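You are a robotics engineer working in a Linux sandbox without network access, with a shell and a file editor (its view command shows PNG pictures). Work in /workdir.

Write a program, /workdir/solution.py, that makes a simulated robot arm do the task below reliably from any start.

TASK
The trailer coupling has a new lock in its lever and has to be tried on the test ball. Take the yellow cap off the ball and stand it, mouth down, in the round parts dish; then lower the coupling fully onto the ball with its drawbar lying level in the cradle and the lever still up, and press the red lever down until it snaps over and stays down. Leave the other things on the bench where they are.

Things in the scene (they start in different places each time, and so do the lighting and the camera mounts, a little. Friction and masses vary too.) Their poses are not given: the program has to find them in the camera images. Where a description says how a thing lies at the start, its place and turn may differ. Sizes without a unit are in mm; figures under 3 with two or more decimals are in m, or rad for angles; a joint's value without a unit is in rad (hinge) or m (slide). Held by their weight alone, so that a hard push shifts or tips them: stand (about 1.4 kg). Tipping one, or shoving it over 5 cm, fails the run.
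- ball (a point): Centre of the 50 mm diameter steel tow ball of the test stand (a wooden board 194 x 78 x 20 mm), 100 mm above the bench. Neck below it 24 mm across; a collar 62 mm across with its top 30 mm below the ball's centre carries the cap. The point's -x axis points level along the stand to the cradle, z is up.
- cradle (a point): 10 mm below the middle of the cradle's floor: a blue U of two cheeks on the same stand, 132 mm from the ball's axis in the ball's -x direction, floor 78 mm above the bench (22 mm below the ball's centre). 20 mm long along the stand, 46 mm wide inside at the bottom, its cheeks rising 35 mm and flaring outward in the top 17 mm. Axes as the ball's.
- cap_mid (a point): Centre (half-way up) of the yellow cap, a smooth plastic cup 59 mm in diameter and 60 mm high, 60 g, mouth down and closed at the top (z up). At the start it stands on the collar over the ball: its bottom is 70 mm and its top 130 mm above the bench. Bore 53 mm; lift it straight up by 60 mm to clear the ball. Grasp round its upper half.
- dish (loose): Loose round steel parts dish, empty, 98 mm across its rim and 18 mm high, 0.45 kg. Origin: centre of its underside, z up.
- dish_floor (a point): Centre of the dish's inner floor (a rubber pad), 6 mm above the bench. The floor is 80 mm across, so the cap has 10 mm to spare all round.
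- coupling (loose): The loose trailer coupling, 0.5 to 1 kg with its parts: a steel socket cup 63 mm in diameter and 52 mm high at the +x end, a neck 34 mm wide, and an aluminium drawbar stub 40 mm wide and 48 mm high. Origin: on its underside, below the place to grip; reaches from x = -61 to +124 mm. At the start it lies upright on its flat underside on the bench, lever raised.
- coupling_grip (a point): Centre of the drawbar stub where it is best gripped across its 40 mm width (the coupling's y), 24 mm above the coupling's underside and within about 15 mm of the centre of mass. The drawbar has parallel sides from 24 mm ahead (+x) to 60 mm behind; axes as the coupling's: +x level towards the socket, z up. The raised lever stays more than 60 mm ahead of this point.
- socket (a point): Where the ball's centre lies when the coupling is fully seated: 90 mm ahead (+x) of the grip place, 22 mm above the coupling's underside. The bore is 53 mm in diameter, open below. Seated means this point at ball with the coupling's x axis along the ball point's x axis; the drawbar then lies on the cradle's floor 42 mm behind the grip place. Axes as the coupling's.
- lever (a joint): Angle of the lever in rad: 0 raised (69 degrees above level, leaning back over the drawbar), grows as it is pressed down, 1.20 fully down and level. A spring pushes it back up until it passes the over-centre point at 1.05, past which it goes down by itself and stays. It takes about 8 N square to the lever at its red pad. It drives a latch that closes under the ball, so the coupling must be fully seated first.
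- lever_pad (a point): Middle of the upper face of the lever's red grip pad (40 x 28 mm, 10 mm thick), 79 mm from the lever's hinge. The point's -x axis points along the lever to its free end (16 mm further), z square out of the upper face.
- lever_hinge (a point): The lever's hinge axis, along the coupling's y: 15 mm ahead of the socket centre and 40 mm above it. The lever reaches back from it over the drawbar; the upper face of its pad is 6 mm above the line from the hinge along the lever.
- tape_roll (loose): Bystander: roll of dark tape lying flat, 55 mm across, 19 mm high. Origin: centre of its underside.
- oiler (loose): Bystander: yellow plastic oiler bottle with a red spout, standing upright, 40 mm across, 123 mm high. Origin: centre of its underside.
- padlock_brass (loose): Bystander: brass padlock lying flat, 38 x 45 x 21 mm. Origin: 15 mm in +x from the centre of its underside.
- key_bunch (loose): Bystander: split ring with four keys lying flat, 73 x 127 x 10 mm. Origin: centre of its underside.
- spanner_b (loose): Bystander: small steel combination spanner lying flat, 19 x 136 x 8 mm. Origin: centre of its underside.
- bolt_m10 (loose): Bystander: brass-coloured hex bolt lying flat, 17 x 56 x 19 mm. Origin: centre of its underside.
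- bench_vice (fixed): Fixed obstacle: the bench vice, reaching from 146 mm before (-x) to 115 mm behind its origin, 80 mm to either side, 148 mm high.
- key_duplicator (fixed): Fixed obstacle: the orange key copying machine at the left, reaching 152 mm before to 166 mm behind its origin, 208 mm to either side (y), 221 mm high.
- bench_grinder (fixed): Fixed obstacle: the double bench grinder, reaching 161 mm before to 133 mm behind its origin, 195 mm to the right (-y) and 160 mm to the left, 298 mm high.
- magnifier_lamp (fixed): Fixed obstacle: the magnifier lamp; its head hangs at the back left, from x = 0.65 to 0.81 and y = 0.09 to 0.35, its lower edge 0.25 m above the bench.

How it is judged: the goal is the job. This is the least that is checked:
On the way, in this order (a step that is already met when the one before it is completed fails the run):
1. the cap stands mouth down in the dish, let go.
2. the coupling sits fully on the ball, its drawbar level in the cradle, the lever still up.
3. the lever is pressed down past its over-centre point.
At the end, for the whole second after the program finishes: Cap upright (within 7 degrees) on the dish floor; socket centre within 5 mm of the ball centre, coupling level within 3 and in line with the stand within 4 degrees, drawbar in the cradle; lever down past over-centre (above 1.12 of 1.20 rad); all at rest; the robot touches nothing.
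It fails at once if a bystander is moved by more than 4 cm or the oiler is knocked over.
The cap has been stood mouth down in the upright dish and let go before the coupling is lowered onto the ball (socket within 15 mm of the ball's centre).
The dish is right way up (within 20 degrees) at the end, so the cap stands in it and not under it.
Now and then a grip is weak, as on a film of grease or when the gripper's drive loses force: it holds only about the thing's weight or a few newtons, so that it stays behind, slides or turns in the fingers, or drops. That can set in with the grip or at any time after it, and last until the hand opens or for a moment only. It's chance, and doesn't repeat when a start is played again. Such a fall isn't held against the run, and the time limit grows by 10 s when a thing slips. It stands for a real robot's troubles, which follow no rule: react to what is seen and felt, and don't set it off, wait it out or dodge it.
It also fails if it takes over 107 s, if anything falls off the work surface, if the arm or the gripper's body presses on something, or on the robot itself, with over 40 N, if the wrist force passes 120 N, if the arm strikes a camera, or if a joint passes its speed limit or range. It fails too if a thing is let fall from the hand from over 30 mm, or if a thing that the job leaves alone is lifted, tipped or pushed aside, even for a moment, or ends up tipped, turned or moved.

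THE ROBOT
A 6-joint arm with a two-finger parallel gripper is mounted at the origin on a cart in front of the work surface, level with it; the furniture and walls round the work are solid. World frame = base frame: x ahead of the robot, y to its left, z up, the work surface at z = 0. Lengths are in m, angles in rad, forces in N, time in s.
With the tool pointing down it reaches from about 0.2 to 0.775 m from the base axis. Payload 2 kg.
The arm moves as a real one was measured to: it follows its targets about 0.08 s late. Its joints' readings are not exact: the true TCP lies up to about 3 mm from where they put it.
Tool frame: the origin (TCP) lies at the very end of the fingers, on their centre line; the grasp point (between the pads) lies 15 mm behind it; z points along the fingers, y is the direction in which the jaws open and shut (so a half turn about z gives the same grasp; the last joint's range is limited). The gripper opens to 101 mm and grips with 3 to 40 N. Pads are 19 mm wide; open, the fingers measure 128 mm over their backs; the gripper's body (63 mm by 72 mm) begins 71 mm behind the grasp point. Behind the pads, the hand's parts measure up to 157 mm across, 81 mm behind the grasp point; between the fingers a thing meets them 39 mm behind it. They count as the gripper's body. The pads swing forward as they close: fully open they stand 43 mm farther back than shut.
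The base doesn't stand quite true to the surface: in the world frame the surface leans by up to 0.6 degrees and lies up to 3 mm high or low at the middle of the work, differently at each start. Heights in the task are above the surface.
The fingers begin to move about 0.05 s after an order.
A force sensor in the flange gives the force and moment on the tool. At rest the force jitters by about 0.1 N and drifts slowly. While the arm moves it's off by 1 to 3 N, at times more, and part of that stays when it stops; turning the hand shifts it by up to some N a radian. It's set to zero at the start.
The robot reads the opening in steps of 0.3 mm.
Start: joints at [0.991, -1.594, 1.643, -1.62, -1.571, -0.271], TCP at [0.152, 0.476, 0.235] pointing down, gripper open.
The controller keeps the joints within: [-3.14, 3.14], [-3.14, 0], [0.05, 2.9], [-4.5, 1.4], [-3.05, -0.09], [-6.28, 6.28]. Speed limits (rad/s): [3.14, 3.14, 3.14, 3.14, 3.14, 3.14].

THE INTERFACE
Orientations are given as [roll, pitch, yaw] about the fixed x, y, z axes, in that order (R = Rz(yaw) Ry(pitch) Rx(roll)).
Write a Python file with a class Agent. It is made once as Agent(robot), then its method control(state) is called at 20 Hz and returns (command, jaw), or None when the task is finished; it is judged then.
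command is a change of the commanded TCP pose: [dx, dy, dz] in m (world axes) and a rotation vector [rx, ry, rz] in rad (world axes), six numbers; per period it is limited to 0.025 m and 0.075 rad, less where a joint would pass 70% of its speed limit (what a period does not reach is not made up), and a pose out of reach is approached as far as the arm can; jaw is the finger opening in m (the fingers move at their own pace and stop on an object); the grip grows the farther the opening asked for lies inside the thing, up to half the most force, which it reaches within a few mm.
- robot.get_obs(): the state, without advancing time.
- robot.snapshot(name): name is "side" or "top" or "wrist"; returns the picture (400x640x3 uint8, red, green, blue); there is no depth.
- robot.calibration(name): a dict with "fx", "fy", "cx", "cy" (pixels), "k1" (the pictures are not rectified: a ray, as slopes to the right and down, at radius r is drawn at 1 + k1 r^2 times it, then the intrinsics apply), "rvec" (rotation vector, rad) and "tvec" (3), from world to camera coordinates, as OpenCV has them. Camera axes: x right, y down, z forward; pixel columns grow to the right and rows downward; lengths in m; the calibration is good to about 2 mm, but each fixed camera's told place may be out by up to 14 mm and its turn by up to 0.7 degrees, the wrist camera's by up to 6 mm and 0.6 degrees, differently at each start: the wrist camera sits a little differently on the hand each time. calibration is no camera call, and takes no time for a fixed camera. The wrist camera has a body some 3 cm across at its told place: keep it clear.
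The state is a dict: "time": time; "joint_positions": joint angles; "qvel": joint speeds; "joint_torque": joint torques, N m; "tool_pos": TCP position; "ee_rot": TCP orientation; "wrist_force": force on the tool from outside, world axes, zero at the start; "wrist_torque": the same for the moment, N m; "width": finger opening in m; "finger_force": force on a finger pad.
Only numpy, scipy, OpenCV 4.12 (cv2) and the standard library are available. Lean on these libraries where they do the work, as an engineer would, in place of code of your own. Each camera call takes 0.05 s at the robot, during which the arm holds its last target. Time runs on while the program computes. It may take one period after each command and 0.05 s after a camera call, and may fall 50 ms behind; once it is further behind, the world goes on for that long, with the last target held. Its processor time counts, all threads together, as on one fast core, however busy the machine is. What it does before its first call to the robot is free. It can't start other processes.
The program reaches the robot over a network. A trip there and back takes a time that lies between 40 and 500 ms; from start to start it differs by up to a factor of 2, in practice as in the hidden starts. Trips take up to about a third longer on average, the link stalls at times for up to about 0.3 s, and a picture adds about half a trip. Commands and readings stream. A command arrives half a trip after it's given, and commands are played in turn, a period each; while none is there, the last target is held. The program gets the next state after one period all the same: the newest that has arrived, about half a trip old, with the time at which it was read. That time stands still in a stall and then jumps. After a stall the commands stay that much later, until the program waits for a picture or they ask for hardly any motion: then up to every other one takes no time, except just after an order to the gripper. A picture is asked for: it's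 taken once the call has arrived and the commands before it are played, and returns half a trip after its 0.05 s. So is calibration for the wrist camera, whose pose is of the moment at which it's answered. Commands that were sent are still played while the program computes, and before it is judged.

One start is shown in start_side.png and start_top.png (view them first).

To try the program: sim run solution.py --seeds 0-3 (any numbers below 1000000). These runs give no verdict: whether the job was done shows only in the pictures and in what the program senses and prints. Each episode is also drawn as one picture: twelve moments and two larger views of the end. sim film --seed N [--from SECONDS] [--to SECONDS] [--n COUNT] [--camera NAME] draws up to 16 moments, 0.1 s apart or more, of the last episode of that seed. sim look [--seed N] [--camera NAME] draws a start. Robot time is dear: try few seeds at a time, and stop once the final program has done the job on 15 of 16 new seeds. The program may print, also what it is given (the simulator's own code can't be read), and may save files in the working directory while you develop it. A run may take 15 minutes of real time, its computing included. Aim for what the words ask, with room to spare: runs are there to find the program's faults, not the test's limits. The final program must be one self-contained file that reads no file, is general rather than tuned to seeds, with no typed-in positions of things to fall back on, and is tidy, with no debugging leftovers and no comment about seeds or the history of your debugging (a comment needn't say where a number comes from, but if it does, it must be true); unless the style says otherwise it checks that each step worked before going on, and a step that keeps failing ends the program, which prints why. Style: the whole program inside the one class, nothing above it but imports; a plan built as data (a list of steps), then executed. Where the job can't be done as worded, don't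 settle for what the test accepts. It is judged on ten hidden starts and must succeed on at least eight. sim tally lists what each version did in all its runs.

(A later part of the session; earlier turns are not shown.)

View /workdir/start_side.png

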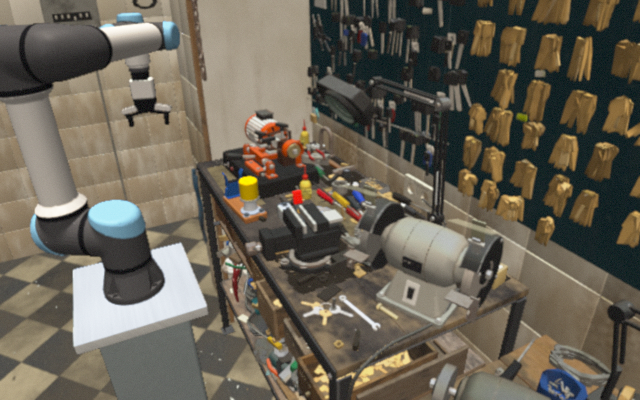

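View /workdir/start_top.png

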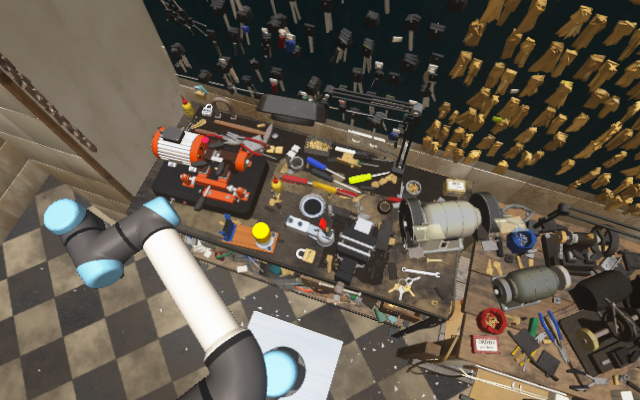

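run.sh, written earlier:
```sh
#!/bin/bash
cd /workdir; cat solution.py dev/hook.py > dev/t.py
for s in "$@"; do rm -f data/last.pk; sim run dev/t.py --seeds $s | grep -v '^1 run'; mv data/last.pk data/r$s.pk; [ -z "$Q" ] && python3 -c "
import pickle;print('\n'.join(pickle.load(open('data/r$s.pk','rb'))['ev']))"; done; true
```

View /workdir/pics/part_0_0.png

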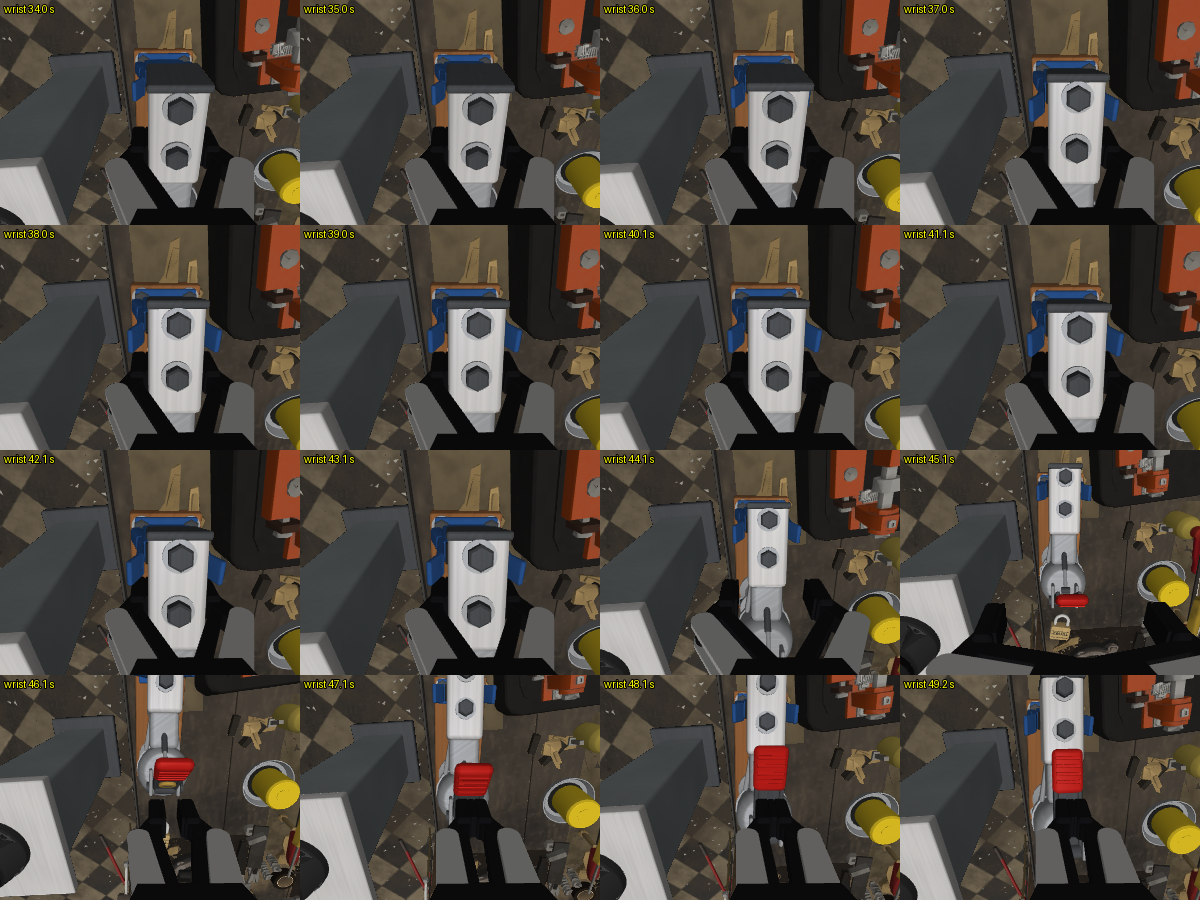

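```bash
cd /workdir; python3 - <<'E'
s=open('dev/hook.py').read()
i=s.index("        if r is None or")
s=s[:i]+'''        with open('data/last.pk','ab') as f:
            n=s.__dict__.setdefault('n',dict(L=0,V=0,F=0,ev=0))
            pickle.dump({k:getattr(s,k)[n[k]:] for k in n}|({} if n['L'] else dict(cal=s.lenses,st0=s.st0)),f)
            for k in n: n[k]=len(getattr(s,k))
        return r
'''
open('dev/hook.py','w').write(s)
open('dev/col.py','w').write('''import pickle,sys,os
f=open('data/last.pk','rb');d=pickle.load(f)
try:
    while 1:
        for k,v in pickle.load(f).items(): d[k]+=v
except Exception: pass
pickle.dump(d,open(f'data/r{sys.argv[1]}.pk','wb'))
if not os.environ.get('Q'): print('\\n'.join(d['ev']))
''')
open('dev/run.sh','w').write('''#!/bin/bash
cd /workdir; cat solution.py dev/hook.py $X > dev/t.py
for s in "$@"; do rm -f data/last.pk; sim run dev/t.py --seeds $s | grep -v '^1 run'; python3 dev/col.py $s; done
''')
E
dev/run.sh 0; python3 dev/vw.py 0
```

View /workdir/m.png

```text
seed 0: stopped at 50.53 s: the force at the wrist passed 120 N (50.53 s, 0.83 s of it while the program computed)
  peaks (forces smoothed over 0.04 s; joint_speed as a share of its limit): {'wrist_N': 121.78, 'joint_speed': 0.53}
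seed 0 drawn, picture: /workdir/pics/film_5_0.png
0.1 == survey
0.4   match stand 0.87 [390.0, 203.0, 0.0, 0.0, 0.0, -94.5]
0.4   match coupling 0.86 [495.0, 116.0, 0.0, 0.0, 0.0, -72.0]
0.4   match dish 0.85 [594.0, 128.0, 0.0, 0.0, 0.0, 0.0]
7.6   match stand 0.82 [378.0, 212.0, 0.0, 0.0, 0.0, -97.4]
7.6   match coupling 0.9 [489.0, 119.0, 0.0, 0.0, 0.0, -69.7]
7.6   match dish 0.67 [588.0, 128.0, 0.0, 0.0, 0.0, 0.0]
7.6   fit stand 0.42 [377.9, 213.0, 1.2, 0.0, -0.0, -94.3] d [-1.0, -0.2, 1.2, 0.0, -0.0, 3.1]
7.6   fit coupling 0.93 [483.4, 119.5, 2.7, 0.1, 0.1, -69.8] d [-2.4, -5.1, 2.7, 0.1, 0.1, -0.1]
7.6   fit dish 0.9 [585.2, 130.0, 1.3, 0.0, 0.1, -0.6] d [-2.8, 2.0, 1.3, 0.0, 0.1, -0.6]
7.6   fit cap 0.95 [376.8, 200.9, 71.9, -0.0, 0.0, -89.7] d [11.1, 0.2, 1.9, -0.0, 0.0, 7.7]
7.6   mount [-3.3, -3.2, 2.4, 0.2, 0.5, 0.2]
7.6 == find cap
7.6 == pick cap
13.1   fit cap 0.93 [376.5, 202.4, 150.7, -0.1, 0.5, -89.7] d [-1.5, 0.0, 4.2, -0.0, 0.5, 0.0]
13.1 == place cap
16.4   fit cap 0.97 [585.1, 130.0, 31.4, 0.0, 0.7, 0.4] d [-0.1, -0.0, -0.9, 0.0, 0.7, 0.0]
21.3 == check cap
22.3   fit cap 0.96 [587.0, 129.9, 7.3, 0.0, 0.0, 0.1] d [1.8, -0.1, 0.0, 0.0, 0.0, -0.2]
22.3   fit dish 1.0 [585.4, 130.0, 1.2, 0.1, 0.1, -0.1] d [0.2, 0.0, -0.1, 0.0, 0.0, 0.5]
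22.3 == find stand
25.0   fit stand 0.39 [378.0, 215.1, 1.2, 0.0, -0.0, -94.2] d [-2.1, -0.0, -0.0, -0.0, -0.0, 0.0]
25.0 == find coupling
26.5   fit coupling 0.93 [483.4, 119.8, 2.8, 0.1, 0.1, -69.9] d [-0.3, 0.1, 0.2, 0.0, 0.0, -0.1]
26.5 == pick coupling
31.5   fit coupling 0.97 [482.9, 119.3, 17.0, -0.2, -0.3, -69.9] d [0.6, 0.1, -0.1, -0.2, -0.5, 0.0]
31.5 == seat coupling
35.3   fit coupling 0.94 [384.2, 304.9, 137.4, -0.2, 0.0, -94.2] d [-0.1, -0.0, -0.1, -0.1, 0.1, -0.0]
45.6 == check seat
46.6   fit coupling 0.56 [386.6, 309.0, 77.6, -0.0, -0.0, -93.7] d [-4.2, 1.6, -1.5, -0.0, 0.0, 0.5]
46.6   fit stand 0.89 [377.5, 200.9, 1.2, 0.0, -0.0, -94.5] d [14.2, 0.5, 0.0, -0.0, -0.0, -0.3]
46.6 == press lever
```

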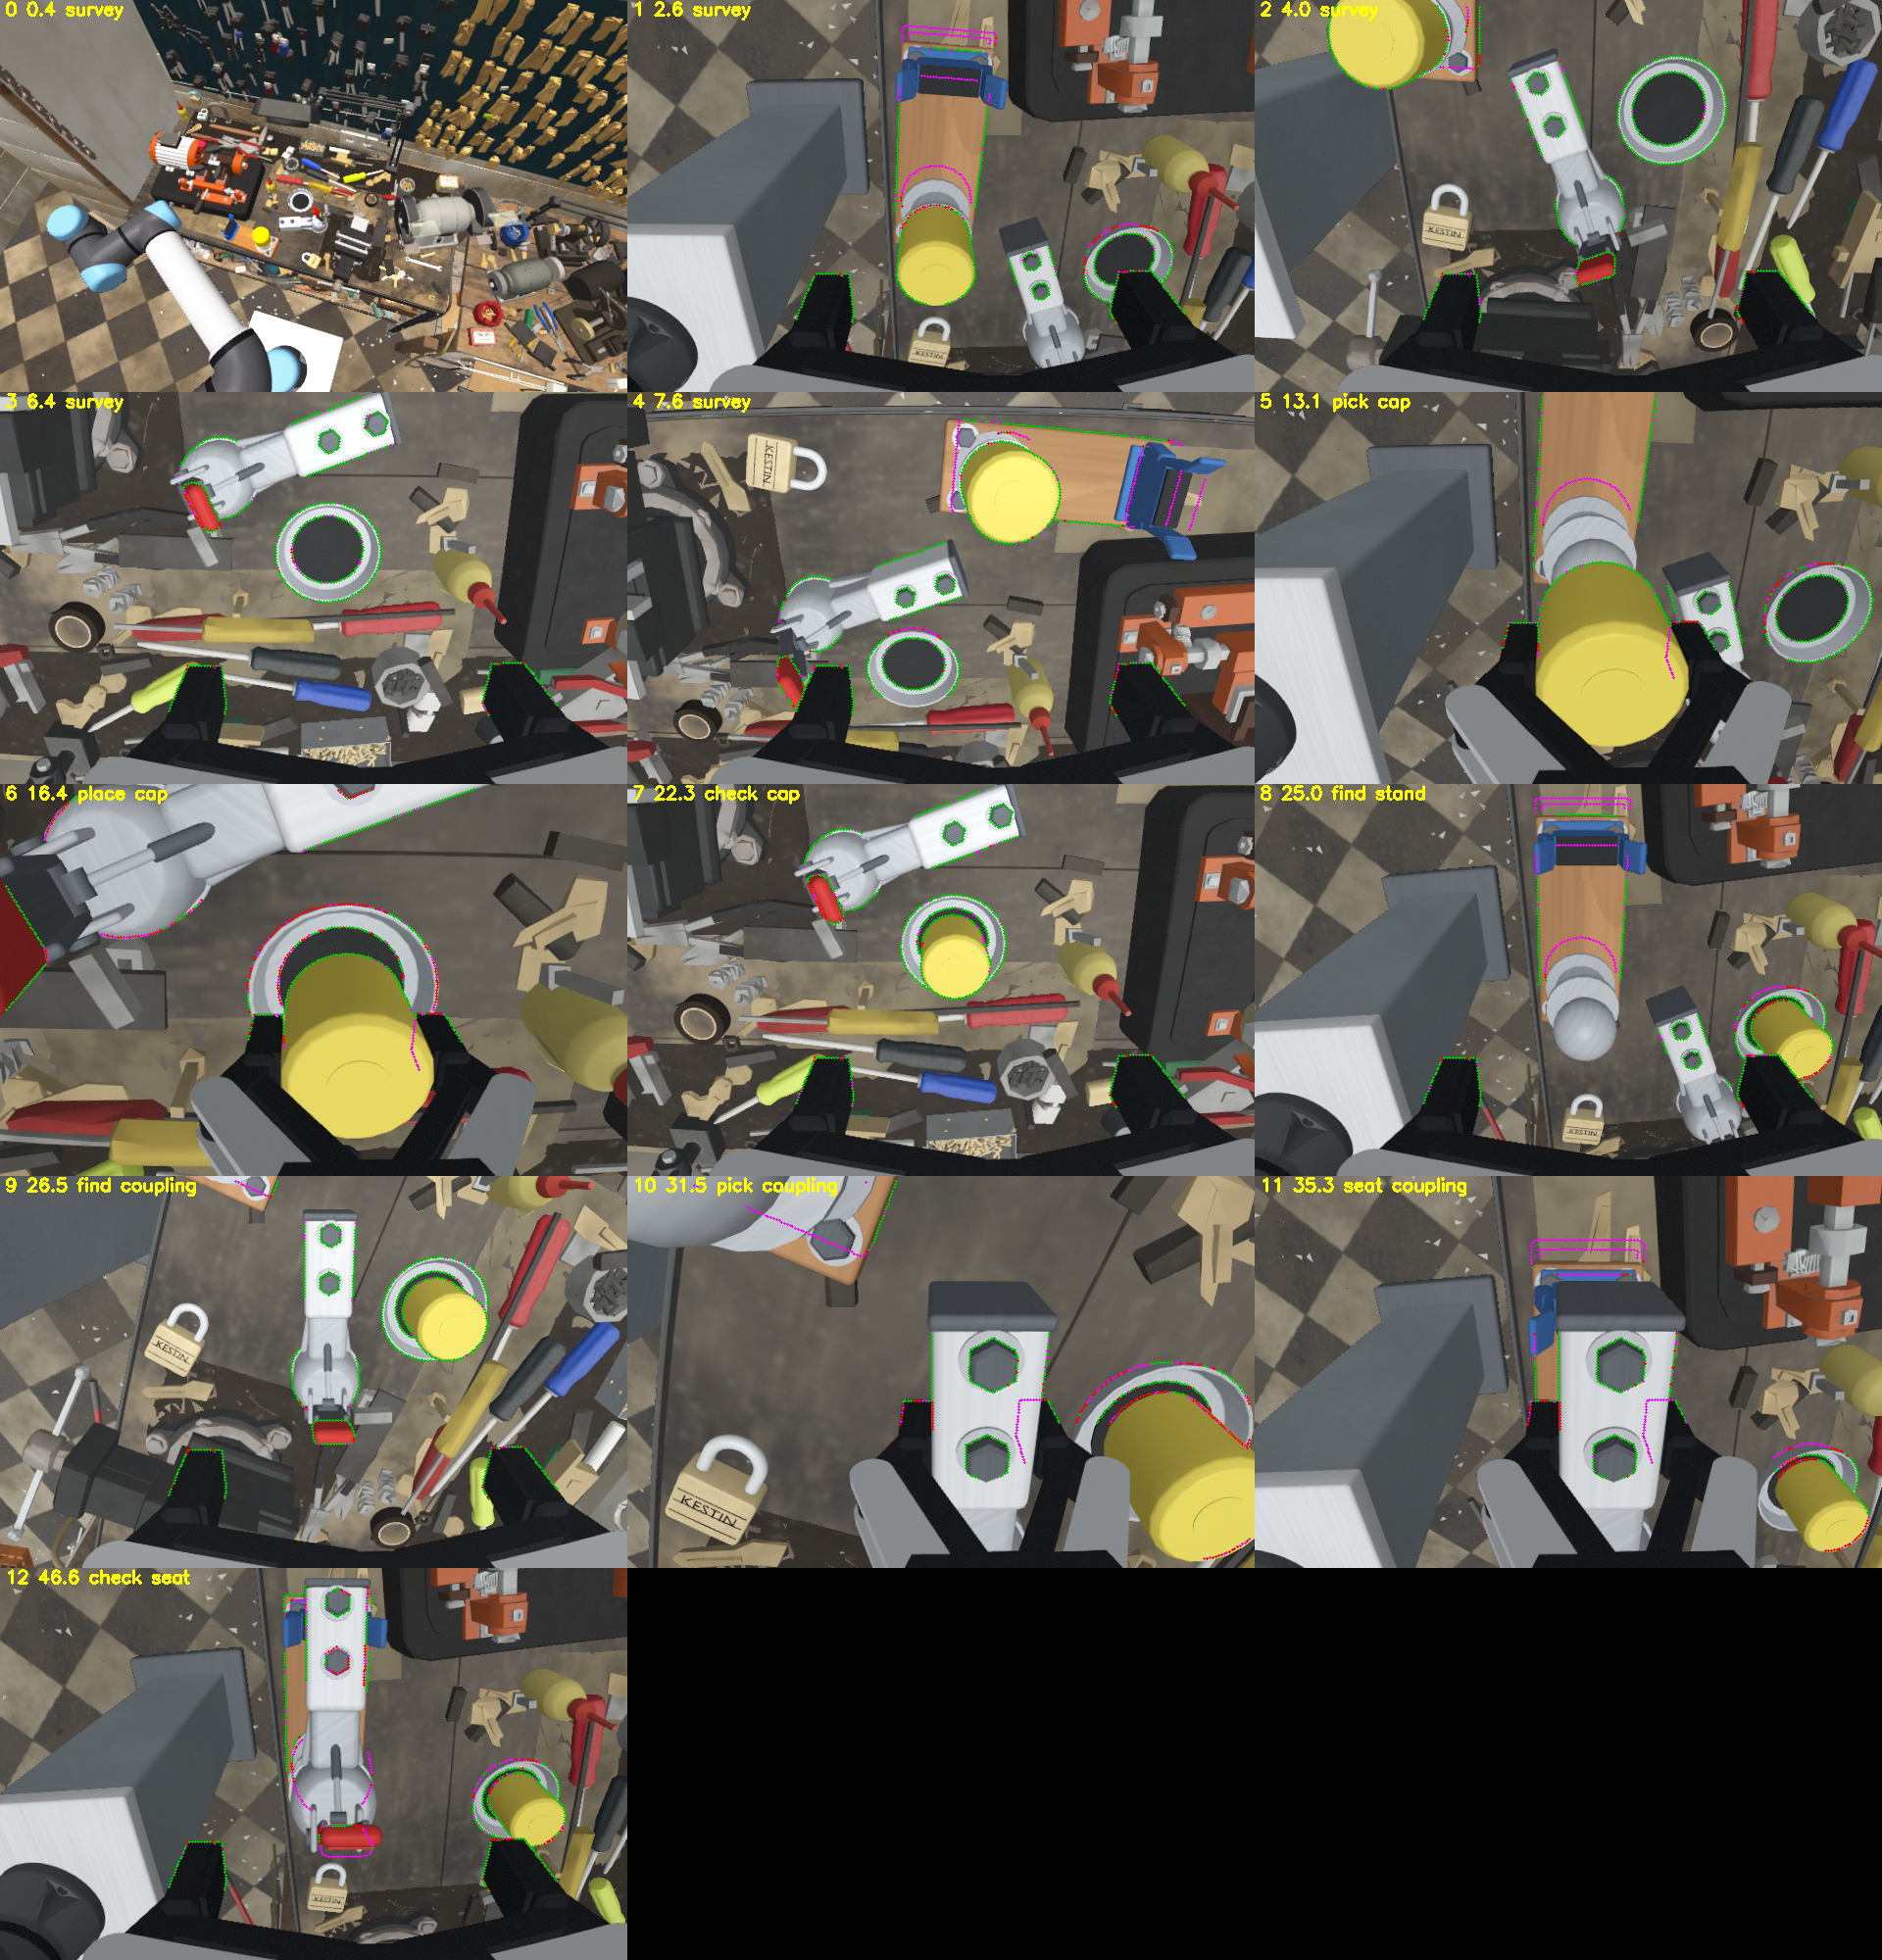

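```bash
cd /workdir; python3 dev/tr.py 0 9.5 13 3;echo; python3 dev/tr.py 0 16.4 20.5 2; echo; python3 dev/tr.py 0 28 45 5; python3 dev/tr.py 0 49 51 2
```

```text
9.53 pick cap [390.5 190.9 215.0] tz 215.0 F [-4.0 -1.2 -0.5] M [-4.8 15.2  0.6] w 75.0/75 ff 0.0
9.67 pick cap [386.3 194.0 215.0] tz 215.0 F [-3.7 -1.6  0.8] M [-4.7 12.4  0.7] w 75.0/75 ff 0.0
9.82 pick cap [382.0 197.1 215.0] tz 215.0 F [-2.3 -0.2 -0.2] M [-1.5 10.7 -0.2] w 75.0/75 ff 0.0
9.98 pick cap [378.8 199.5 215.0] tz 213.6 F [-2.9  0.3 -0.6] M [-0.3  8.8  1.0] w 75.0/75 ff 0.0
10.12 pick cap [377.2 200.6 215.0] tz 193.4 F [-1.0  0.2 -0.2] M [ 1.8  7.2 -0.4] w 75.0/75 ff 0.0
10.27 pick cap [376.9 201.0 213.2] tz 156.4 F [-2.1 -0.2  0.7] M [-0.1  4.3  2.2] w 75.0/75 ff 0.0
10.42 pick cap [377.2 201.0 194.5] tz 116.9 F [-2.1  0.5  1.8] M [-0.8  7.9  1.1] w 75.0/75 ff 0.0
10.58 pick cap [377.1 201.0 154.2] tz 89.9 F [-2.1 -0.1  1.1] M [ 0.8  8.4 -1.0] w 75.0/75 ff 0.0
10.72 pick cap [376.8 200.9 117.4] tz 84.2 F [-1.3 -0.2  0.0] M [0.5 6.1 0.4] w 75.0/75 ff 0.0
10.87 pick cap [376.5 200.9  91.6] tz 84.2 F [-2.9 -0.4 -0.7] M [-0.4  8.7  0.6] w 75.0/75 ff 0.0
11.03 pick cap [376.6 200.9  84.2] tz 84.2 F [-1.9  0.0 -0.1] M [ 1.6  5.8 -0.7] w 75.0/75 ff 0.0
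11.18 pick cap [376.8 200.9  84.2] tz 84.2 F [-2.3 -0.0 -0.3] M [0.6 6.2 0.6] w 75.0/47 ff 0.0
11.32 pick cap [376.8 200.9  84.2] tz 84.2 F [-2.2  0.2 -0.2] M [-0.9  6.2 -0.1] w 75.0/47 ff 0.0
11.47 pick cap [376.8 200.9  84.2] tz 84.2 F [-2.0  0.0 -0.6] M [-1.8  3.9  0.3] w 60.5/47 ff 0.0
11.62 pick cap [377.0 201.0  84.6] tz 84.2 F [-3.2 -0.0  6.2] M [-8.2 44.2  0.8] w 58.8/47 ff 19.2
11.78 pick cap [377.0 201.0  84.6] tz 84.2 F [-2.8 -0.0  6.0] M [-5.9 44.6 -0.4] w 58.8/47 ff 19.2
11.93 pick cap [377.0 201.0  84.6] tz 93.7 F [-3.3 -0.1  6.0] M [-6.4 42.1  0.5] w 58.8/47 ff 19.2
12.08 pick cap [376.9 200.9  84.8] tz 117.2 F [-1.9  0.4 -1.1] M [1.9 6.5 3.1] w 58.5/47 ff 21.4
12.23 pick cap [376.5 200.9  95.0] tz 143.0 F [-2.1  0.4 -1.3] M [0.6 6.7 1.1] w 58.5/47 ff 21.5
12.38 pick cap [376.7 200.9 118.6] tz 158.1 F [-2.6  0.6 -1.6] M [-1.7  7.5  1.2] w 58.5/47 ff 21.4
12.53 pick cap [376.9 201.0 142.6] tz 159.2 F [-2.5  1.2 -0.7] M [-1.1  7.0  0.1] w 58.5/47 ff 21.4
12.68 pick cap [377.0 201.0 157.5] tz 159.2 F [-2.2  0.0 -0.5] M [-0.2  7.1  0.3] w 58.5/47 ff 21.4
12.82 place ca [376.8 200.9 159.2] tz 161.1 F [-1.7  0.5 -1.2] M [ 0.9  5.6 -0.3] w 58.5/47 ff 21.4

16.40 place ca [586.5 130.2  40.7] tz 37.0 F [-7.5 -6.4 -0.4] M [-22.9  28.2  -4.7] w 58.5/47 ff 21.5
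16.57 place ca [586.5 130.2  40.7] tz 28.5 F [-7.2 -6.1 -0.2] M [-21.1  27.5  -4.7] w 58.5/47 ff 21.5
16.67 place ca [586.6 130.2  40.1] tz 21.7 F [-7.5 -6.1  0.4] M [-24.0  27.8  -5.8] w 58.5/47 ff 21.5
16.77 place ca [586.8 130.2  35.5] tz 20.7 F [-7.5 -6.6  0.0] M [-23.0  25.6  -4.9] w 58.5/47 ff 21.5
16.86 place ca [586.6 130.2  27.9] tz 20.7 F [-6.7 -6.7 -0.3] M [-22.3  27.5  -5.8] w 58.5/47 ff 21.5
16.97 place ca [586.3 130.2  21.5] tz 20.7 F [-7.9 -7.0 -0.6] M [-24.3  32.2  -6.2] w 58.5/47 ff 21.6
17.06 place ca [586.7 130.2  21.1] tz 20.7 F [-9.2 -6.8  8.5] M [-18.1 104.7  -1.6] w 58.5/47 ff 22.0
17.16 place ca [586.8 130.3  21.1] tz 20.7 F [-9.3 -6.9  7.6] M [-19.4 102.8  -2.0] w 58.5/47 ff 22.0
17.26 place ca [586.8 130.3  21.1] tz 20.7 F [-9.1 -6.7  7.5] M [-20.4 102.6  -2.0] w 58.5/47 ff 22.0
17.37 place ca [586.8 130.3  21.1] tz 20.7 F [-9.3 -6.8  7.3] M [-19.6 101.2  -1.0] w 58.5/47 ff 22.0
17.47 place ca [586.8 130.3  21.1] tz 20.7 F [-9.1 -7.1  7.4] M [-22.1 103.3  -1.2] w 58.5/47 ff 22.0
17.56 place ca [586.8 130.3  21.1] tz 20.7 F [-9.3 -7.0  7.3] M [-20.0 102.7  -1.3] w 58.5/47 ff 22.0
17.66 place ca [586.8 130.3  21.1] tz 20.7 F [-9.2 -6.8  7.3] M [-19.6 102.4  -0.8] w 58.5/47 ff 22.0
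17.76 place ca [586.8 130.3  21.1] tz 20.7 F [-9.3 -6.8  7.4] M [-19.4 103.8  -1.5] w 58.5/47 ff 22.0
17.85 place ca [586.8 130.3  21.1] tz 20.7 F [-9.3 -6.7  6.9] M [-19.7 104.3  -2.1] w 58.5/47 ff 22.0
17.97 place ca [586.8 130.3  21.1] tz 20.7 F [-9.3 -7.0  7.2] M [-20.7 102.4  -1.5] w 58.5/47 ff 22.0
18.06 place ca [586.8 130.3  21.1] tz 20.7 F [-9.1 -7.0  7.0] M [-19.9 102.5  -1.8] w 58.5/47 ff 22.0
18.17 place ca [586.8 130.3  21.1] tz 20.7 F [-9.1 -6.6  7.3] M [-20.7 102.7  -1.0] w 58.5/47 ff 22.0
18.27 place ca [586.8 130.3  21.1] tz 20.3 F [-9.2 -6.7  7.2] M [-21.5 103.9  -2.1] w 58.5/47 ff 22.0
18.36 place ca [586.8 130.3  21.1] tz 19.5 F [-9.2 -6.8  7.4] M [-20.4 104.0  -1.4] w 58.5/47 ff 22.0
18.47 place ca [586.8 130.3  21.1] tz 18.7 F [-9.3 -7.0  7.5] M [-20.7 106.6  -2.2] w 58.5/47 ff 22.0
18.57 place ca [587.0 130.3  20.9] tz 18.7 F [-11.3  -6.9  16.1] M [-15.2 163.7   0.5] w 58.5/47 ff 22.5
18.67 place ca [587.4 130.3  20.8] tz 18.7 F [-13.8  -7.0  23.8] M [-12.6 229.0   2.6] w 58.5/47 ff 23.1
18.77 place ca [587.7 130.3  20.7] tz 18.7 F [-14.8  -7.0  27.5] M [-15.1 254.2   0.6] w 58.5/47 ff 23.3
18.86 place ca [587.7 130.3  20.7] tz 18.7 F [-14.7  -6.9  27.3] M [-15.6 257.8   0.2] w 58.5/47 ff 23.3
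18.96 place ca [587.7 130.3  20.7] tz 18.7 F [-14.7  -7.2  27.2] M [-14.6 255.5   0.1] w 58.5/47 ff 23.3
19.07 place ca [587.7 130.3  20.7] tz 18.7 F [-14.7  -7.0  27.0] M [-16.1 253.5  -0.2] w 58.5/47 ff 23.3
19.17 place ca [587.7 130.3  20.7] tz 18.7 F [-14.4  -6.9  27.0] M [-13.6 255.4   2.5] w 58.5/47 ff 23.3
19.26 place ca [587.7 130.3  20.7] tz 18.7 F [-14.7  -7.0  27.0] M [-15.9 255.1  -0.6] w 58.5/47 ff 23.3
19.37 place ca [587.7 130.3  20.7] tz 18.7 F [-14.8  -7.1  27.1] M [-14.3 256.9   1.6] w 58.5/47 ff 23.3
19.45 place ca [587.7 130.3  20.7] tz 18.7 F [-14.8  -7.1  27.2] M [-12.9 255.8   2.2] w 58.5/47 ff 23.3
19.56 place ca [587.7 130.3  20.7] tz 18.7 F [-14.5  -7.1  27.2] M [-15.1 255.7   1.7] w 58.5/47 ff 23.3
19.66 place ca [587.7 130.3  20.7] tz 18.7 F [-14.7  -6.8  27.1] M [-13.8 256.0   0.4] w 58.5/47 ff 23.3
19.76 place ca [587.7 130.3  20.7] tz 18.7 F [-14.5  -7.0  26.8] M [-13.6 256.4   1.0] w 58.5/47 ff 23.3
19.87 place ca [587.7 130.3  20.7] tz 18.7 F [-14.6  -7.3  27.2] M [-15.1 256.3   1.4] w 58.5/47 ff 23.3
19.95 place ca [587.7 130.3  20.7] tz 18.7 F [-14.7  -7.1  27.2] M [-14.7 256.4   1.3] w 58.5/47 ff 23.3
20.07 place ca [587.7 130.3  20.7] tz 18.7 F [-14.4  -7.1  27.0] M [-14.9 256.1   0.7] w 58.5/75 ff 23.3
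20.16 place ca [587.7 130.3  20.7] tz 18.7 F [-14.4  -6.9  27.0] M [-15.1 256.3   0.5] w 58.5/75 ff 23.3
20.25 place ca [587.5 130.3  20.4] tz 18.7 F [-7.5 -6.4 -0.4] M [-22.1  29.8  -5.7] w 60.8/75 ff 0.0
20.37 place ca [586.5 130.2  18.8] tz 18.7 F [-7.3 -6.9  0.6] M [-23.7  28.3  -5.1] w 74.1/75 ff 0.0
20.45 place ca [586.5 130.2  18.7] tz 18.7 F [-7.0 -6.7  0.2] M [-25.6  28.4  -4.8] w 74.4/75 ff 0.0

28.05 pick cou [483.4 119.8  49.0] tz 8.8 F [-3.9 -0.2  0.4] M [ 0.0 14.4  0.5] w 55.9/56 ff 0.0
28.29 pick cou [483.1 119.8  12.5] tz 8.8 F [-4.2  0.2 -0.2] M [ 0.7 13.5  0.0] w 55.9/56 ff 0.0
28.42 pick cou [483.2 119.8   8.8] tz 8.8 F [-4.1 -0.1  0.6] M [-1.1 13.9  0.2] w 55.9/56 ff 0.0
28.80 pick cou [483.4 119.8   8.8] tz 8.8 F [-3.4 -0.3  0.3] M [-1.3 12.6  0.6] w 55.9/28 ff 0.0
29.04 pick cou [483.4 119.8   8.8] tz 8.8 F [-3.6 -0.2  0.1] M [-1.3 12.0 -0.1] w 45.7/28 ff 0.0
29.29 pick cou [483.5 119.8   9.0] tz 8.8 F [-3.4 -0.5  1.7] M [ 8.4  0.5 -0.3] w 39.8/28 ff 20.9
29.55 pick cou [483.5 119.8   9.0] tz 20.1 F [-3.7 -0.3  1.7] M [ 9.5  1.2 -1.3] w 39.8/28 ff 20.9
29.79 pick cou [482.7 119.8  16.8] tz 23.8 F [-4.2  1.0 -7.1] M [10.0 13.4  2.4] w 39.5/28 ff 20.7
30.04 pick cou [482.8 119.8  23.3] tz 23.8 F [-4.1 -0.5 -7.7] M [ 8.3 14.8 -1.1] w 39.5/28 ff 20.7
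30.15 pick cou [482.8 119.8  23.3] tz 23.8 F [-4.1 -0.5 -7.6] M [ 9.6 13.6 -0.3] w 39.5/28 ff 20.7
30.53 pick cou [482.8 119.8  23.2] tz 23.8 F [-3.8 -0.3 -7.4] M [ 6.9 15.8  0.1] w 39.5/28 ff 20.7
30.79 pick cou [482.8 119.8  23.2] tz 23.8 F [-3.9 -0.2 -7.6] M [ 7.7 16.5  0.4] w 39.5/28 ff 20.7
31.04 pick cou [482.8 119.8  23.2] tz 23.8 F [-3.9 -0.3 -7.7] M [ 8.3 16.0 -0.5] w 39.5/28 ff 20.7
31.58 seat cou [482.8 119.8  23.2] tz 32.8 F [-3.9 -0.2 -7.7] M [ 8.5 15.2  0.6] w 39.5/28 ff 20.7
31.82 seat cou [482.5 119.8  28.4] tz 78.5 F [-3.2  0.1 -9.0] M [ 9.4 13.3  0.6] w 39.5/28 ff 20.7
32.09 seat cou [483.2 119.8  56.8] tz 128.6 F [-4.0 -0.2 -7.7] M [ 7.7 18.5  1.0] w 39.5/28 ff 20.8
32.34 seat cou [483.0 119.8  97.9] tz 144.3 F [-3.4 -0.7 -8.4] M [10.2 11.9 -1.3] w 39.5/28 ff 21.1
32.58 seat cou [483.2 119.8 137.7] tz 144.3 F [-3.8 -0.1 -6.2] M [ 7.5 13.2  0.5] w 39.5/28 ff 21.2
32.83 seat cou [479.7 125.8 143.7] tz 144.3 F [-3.3 -1.8 -7.4] M [-15.8   1.9   0.2] w 39.5/28 ff 21.2
33.09 seat cou [459.2 164.7 143.7] tz 144.3 F [-2.7  0.2 -7.5] M [-4.0  4.1  1.2] w 39.5/28 ff 21.2
33.33 seat cou [430.6 218.6 143.7] tz 144.3 F [-1.4 -0.2 -7.8] M [10.3  9.9  1.3] w 39.5/28 ff 21.2
33.58 seat cou [400.6 274.9 143.7] tz 144.3 F [-2.1  0.5 -7.4] M [25.7 15.1  1.8] w 39.5/28 ff 21.2
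33.83 seat cou [385.3 303.4 143.7] tz 144.3 F [-1.1  1.0 -7.3] M [32.3 17.1 -1.2] w 39.5/28 ff 21.2
34.08 seat cou [384.3 305.3 143.7] tz 144.3 F [-1.1 -0.3 -7.2] M [7.2 4.1 0.9] w 39.5/28 ff 21.2
34.33 seat cou [384.3 305.3 143.7] tz 144.3 F [-1.4 -0.2 -7.4] M [ 5.7  4.1 -1.1] w 39.5/28 ff 21.2
34.58 seat cou [384.3 305.3 143.7] tz 144.3 F [-1.4 -0.5 -7.4] M [6.4 3.5 0.7] w 39.5/28 ff 21.2
34.83 seat cou [384.3 305.3 143.7] tz 144.3 F [-1.5 -0.3 -7.3] M [7.0 3.5 1.6] w 39.5/28 ff 21.2
35.38 seat cou [384.3 305.3 143.7] tz 139.9 F [-1.4 -0.3 -7.1] M [7.3 5.1 0.0] w 39.5/28 ff 21.2
35.62 seat cou [384.5 305.3 141.4] tz 135.4 F [-1.0  0.1 -5.9] M [ 8.9  5.1 -0.4] w 39.5/28 ff 21.2
35.89 seat cou [384.3 305.2 134.8] tz 135.4 F [-2.0  0.2 -6.9] M [ 9.7  7.1 -0.4] w 39.5/28 ff 21.2
36.12 seat cou [384.4 305.2 134.8] tz 135.4 F [-1.9 -0.1 -6.8] M [8.5 7.6 0.3] w 39.5/28 ff 21.2
36.39 seat cou [384.4 305.2 134.8] tz 135.4 F [-1.8 -0.0 -6.7] M [10.0  7.8  0.6] w 39.5/28 ff 21.2
36.62 seat cou [384.4 305.2 134.8] tz 135.4 F [-2.2  0.1 -6.9] M [10.3  8.5  0.4] w 39.5/28 ff 21.2
36.89 seat cou [384.4 305.2 134.8] tz 135.4 F [-2.0  0.0 -6.7] M [10.0  7.2 -0.4] w 39.5/28 ff 21.2
37.14 seat cou [384.4 305.2 134.8] tz 131.7 F [-2.1  0.1 -6.5] M [10.8  7.7  0.9] w 39.5/28 ff 21.2
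37.38 seat cou [384.4 305.2 132.2] tz 125.4 F [-1.4 -0.3 -5.6] M [-11.8   9.5  -0.7] w 39.5/28 ff 21.3
37.64 seat cou [384.5 305.0 125.9] tz 119.2 F [-1.9 -1.1 -3.8] M [-69.0   9.7  -0.4] w 39.5/28 ff 21.5
37.88 seat cou [384.5 305.0 119.8] tz 112.9 F [-2.2 -1.1 -3.1] M [-75.3  11.7   0.5] w 39.5/28 ff 21.6
38.13 seat cou [384.5 305.0 113.6] tz 106.7 F [-2.0 -1.6 -3.8] M [-80.7  12.4   0.0] w 39.5/28 ff 21.6
38.39 seat cou [384.5 305.0 107.1] tz 100.4 F [-1.5 -1.5 -3.3] M [-81.3  12.3   0.1] w 39.5/28 ff 21.6
38.63 seat cou [384.5 305.0 101.1] tz 94.2 F [-2.2 -0.8 -4.1] M [-83.4   9.8   2.0] w 39.5/28 ff 21.6
38.88 seat cou [385.6 305.5  97.5] tz 92.9 F [-16.3  -9.0  47.6] M [-278.5  499.1   -4.1] w 39.8/28 ff 23.5
39.13 seat cou [385.8 305.9  95.6] tz 92.9 F [-16.6  -6.1  47.7] M [-202.2  510.2   -2.0] w 39.8/28 ff 23.4
39.39 seat cou [385.8 305.9  95.6] tz 92.9 F [-16.7  -5.9  47.5] M [-202.8  510.5   -2.9] w 39.8/28 ff 23.5
39.63 seat cou [385.8 305.9  95.6] tz 92.9 F [-16.7  -6.2  47.6] M [-204.3  510.3   -2.3] w 39.8/28 ff 23.5
39.89 seat cou [385.8 305.9  95.6] tz 92.9 F [-16.8  -6.2  47.7] M [-202.7  510.6   -3.2] w 39.8/28 ff 23.5
40.14 seat cou [385.8 305.9  95.6] tz 92.9 F [-16.5  -6.3  47.7] M [-200.0  510.8   -2.0] w 39.8/28 ff 23.5
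40.39 seat cou [385.8 305.9  95.6] tz 92.9 F [-16.7  -6.1  47.6] M [-201.8  508.3   -0.8] w 39.8/28 ff 23.5
40.63 seat cou [385.8 305.9  95.6] tz 92.9 F [-16.9  -6.0  47.7] M [-201.3  510.0   -0.9] w 39.8/28 ff 23.5
40.88 seat cou [385.8 305.9  95.6] tz 92.9 F [-16.7  -5.9  47.8] M [-202.6  509.7   -1.5] w 39.8/28 ff 23.5
41.13 seat cou [385.8 305.9  95.6] tz 92.9 F [-16.7  -6.0  47.6] M [-202.1  510.3   -2.4] w 39.8/28 ff 23.5
41.39 seat cou [385.8 305.9  95.6] tz 92.9 F [-16.5  -5.9  47.6] M [-200.6  511.0   -0.7] w 39.8/28 ff 23.5
41.64 seat cou [385.8 305.9  95.6] tz 92.9 F [-16.7  -6.1  47.8] M [-200.3  508.4   -0.6] w 39.8/28 ff 23.5
41.89 seat cou [385.8 305.9  95.6] tz 91.3 F [-16.9  -5.8  47.6] M [-201.4  510.1   -2.4] w 39.8/28 ff 23.5
42.14 seat cou [385.8 306.1  94.2] tz 89.3 F [-15.6  -4.0  45.0] M [-123.7  474.8   -2.7] w 39.8/28 ff 22.2
42.38 seat cou [385.8 306.3  92.3] tz 87.3 F [-15.9  -2.9  45.7] M [-79.5 475.1  -1.6] w 39.8/28 ff 22.2
42.64 seat cou [385.8 306.5  90.3] tz 85.3 F [-15.6  -1.7  46.0] M [-39.6 473.0   0.1] w 39.8/28 ff 22.2
42.89 seat cou [385.8 306.6  88.3] tz 83.3 F [-15.4  -0.5  46.4] M [-17.9 472.5  -0.5] w 39.8/28 ff 22.3
43.14 seat cou [385.9 306.7  86.5] tz 82.9 F [-16.9  -0.4  50.0] M [-21.9 518.2   2.3] w 39.8/28 ff 20.2
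43.39 seat cou [385.9 306.8  85.9] tz 82.9 F [-17.3  -0.4  50.5] M [-16.6 523.2   2.5] w 39.8/28 ff 18.4
43.63 seat cou [385.9 306.8  85.9] tz 82.9 F [-17.3  -0.2  50.6] M [-16.8 523.0   1.8] w 39.8/28 ff 18.4
43.88 seat cou [385.9 306.8  85.9] tz 82.9 F [-17.2  -0.2  50.6] M [-15.1 521.9   1.5] w 39.8/28 ff 18.4
44.12 seat cou [385.9 306.8  85.9] tz 82.9 F [-17.3  -0.3  50.6] M [-13.4 522.7   0.3] w 39.8/28 ff 18.4
44.39 seat cou [385.9 306.8  85.9] tz 82.9 F [-17.1  -0.1  50.3] M [-13.6 523.4  -1.0] w 39.8/28 ff 18.4
44.63 seat cou [385.9 306.8  85.9] tz 82.9 F [-17.3  -0.3  50.6] M [-13.1 524.2  -0.0] w 39.8/56 ff 18.4
44.88 seat cou [384.8 305.4  83.1] tz 82.9 F [-1.2  0.4  0.3] M [-0.4  6.1 -0.7] w 55.7/56 ff 0.0
49.06 press le [383.7 252.9 199.9] tz 193.2 F [-2.0 -7.4 11.4] M [-221.8   20.3    1.3] w 0.0/0 ff 6.2
49.15 press le [383.8 254.5 198.0] tz 191.0 F [-2.5 -6.3 11.2] M [-210.6   22.4    0.7] w 0.0/0 ff 5.9
49.26 press le [383.9 256.4 195.7] tz 188.7 F [-2.3 -5.8 10.1] M [-191.9   20.8    1.9] w 0.0/0 ff 5.5
49.35 press le [384.0 258.0 193.6] tz 186.4 F [-1.9 -5.0  9.7] M [-182.4   22.8    3.3] w 0.0/0 ff 5.0
49.46 press le [384.0 259.7 191.2] tz 184.1 F [-1.9 -5.2  8.3] M [-164.7   20.7    4.3] w 0.0/0 ff 4.3
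49.55 press le [384.0 261.1 189.0] tz 181.7 F [-1.9 -4.5  7.3] M [-148.9   21.0    2.4] w 0.0/0 ff 3.6
49.66 press le [384.2 262.6 186.5] tz 179.3 F [-1.7 -4.6  8.2] M [-170.6   14.0   -0.0] w 0.0/0 ff 4.0
49.75 press le [384.2 263.9 184.3] tz 176.8 F [-1.7 -4.1  6.1] M [-125.4   10.1    1.0] w 0.0/0 ff 2.2
49.84 press le [384.0 265.3 181.9] tz 174.4 F [-1.6 -0.2  0.3] M [-3.4  3.9  0.0] w -0.0/0 ff 0.1
49.95 press le [384.0 266.7 179.1] tz 171.8 F [-1.9  0.5  0.7] M [-1.2  7.3  0.6] w -0.0/0 ff 0.0
50.05 press le [384.3 267.5 176.9] tz 169.3 F [-2.2 -5.1 14.1] M [-210.4   46.4   -0.6] w 0.0/0 ff 5.9
50.15 press le [385.4 268.0 175.9] tz 166.8 F [ -5.3 -12.0  37.6] M [-442.7  132.3   -1.7] w 0.0/0 ff 15.9
50.25 press le [386.6 268.7 175.0] tz 164.2 F [ -7.3 -17.7  61.5] M [-651.8  204.7   -6.2] w 0.3/0 ff 26.2
50.36 press le [388.0 269.3 174.1] tz 161.6 F [ -9.1 -24.0  86.8] M [-871.0  255.4   -8.7] w 0.3/0 ff 37.4
```

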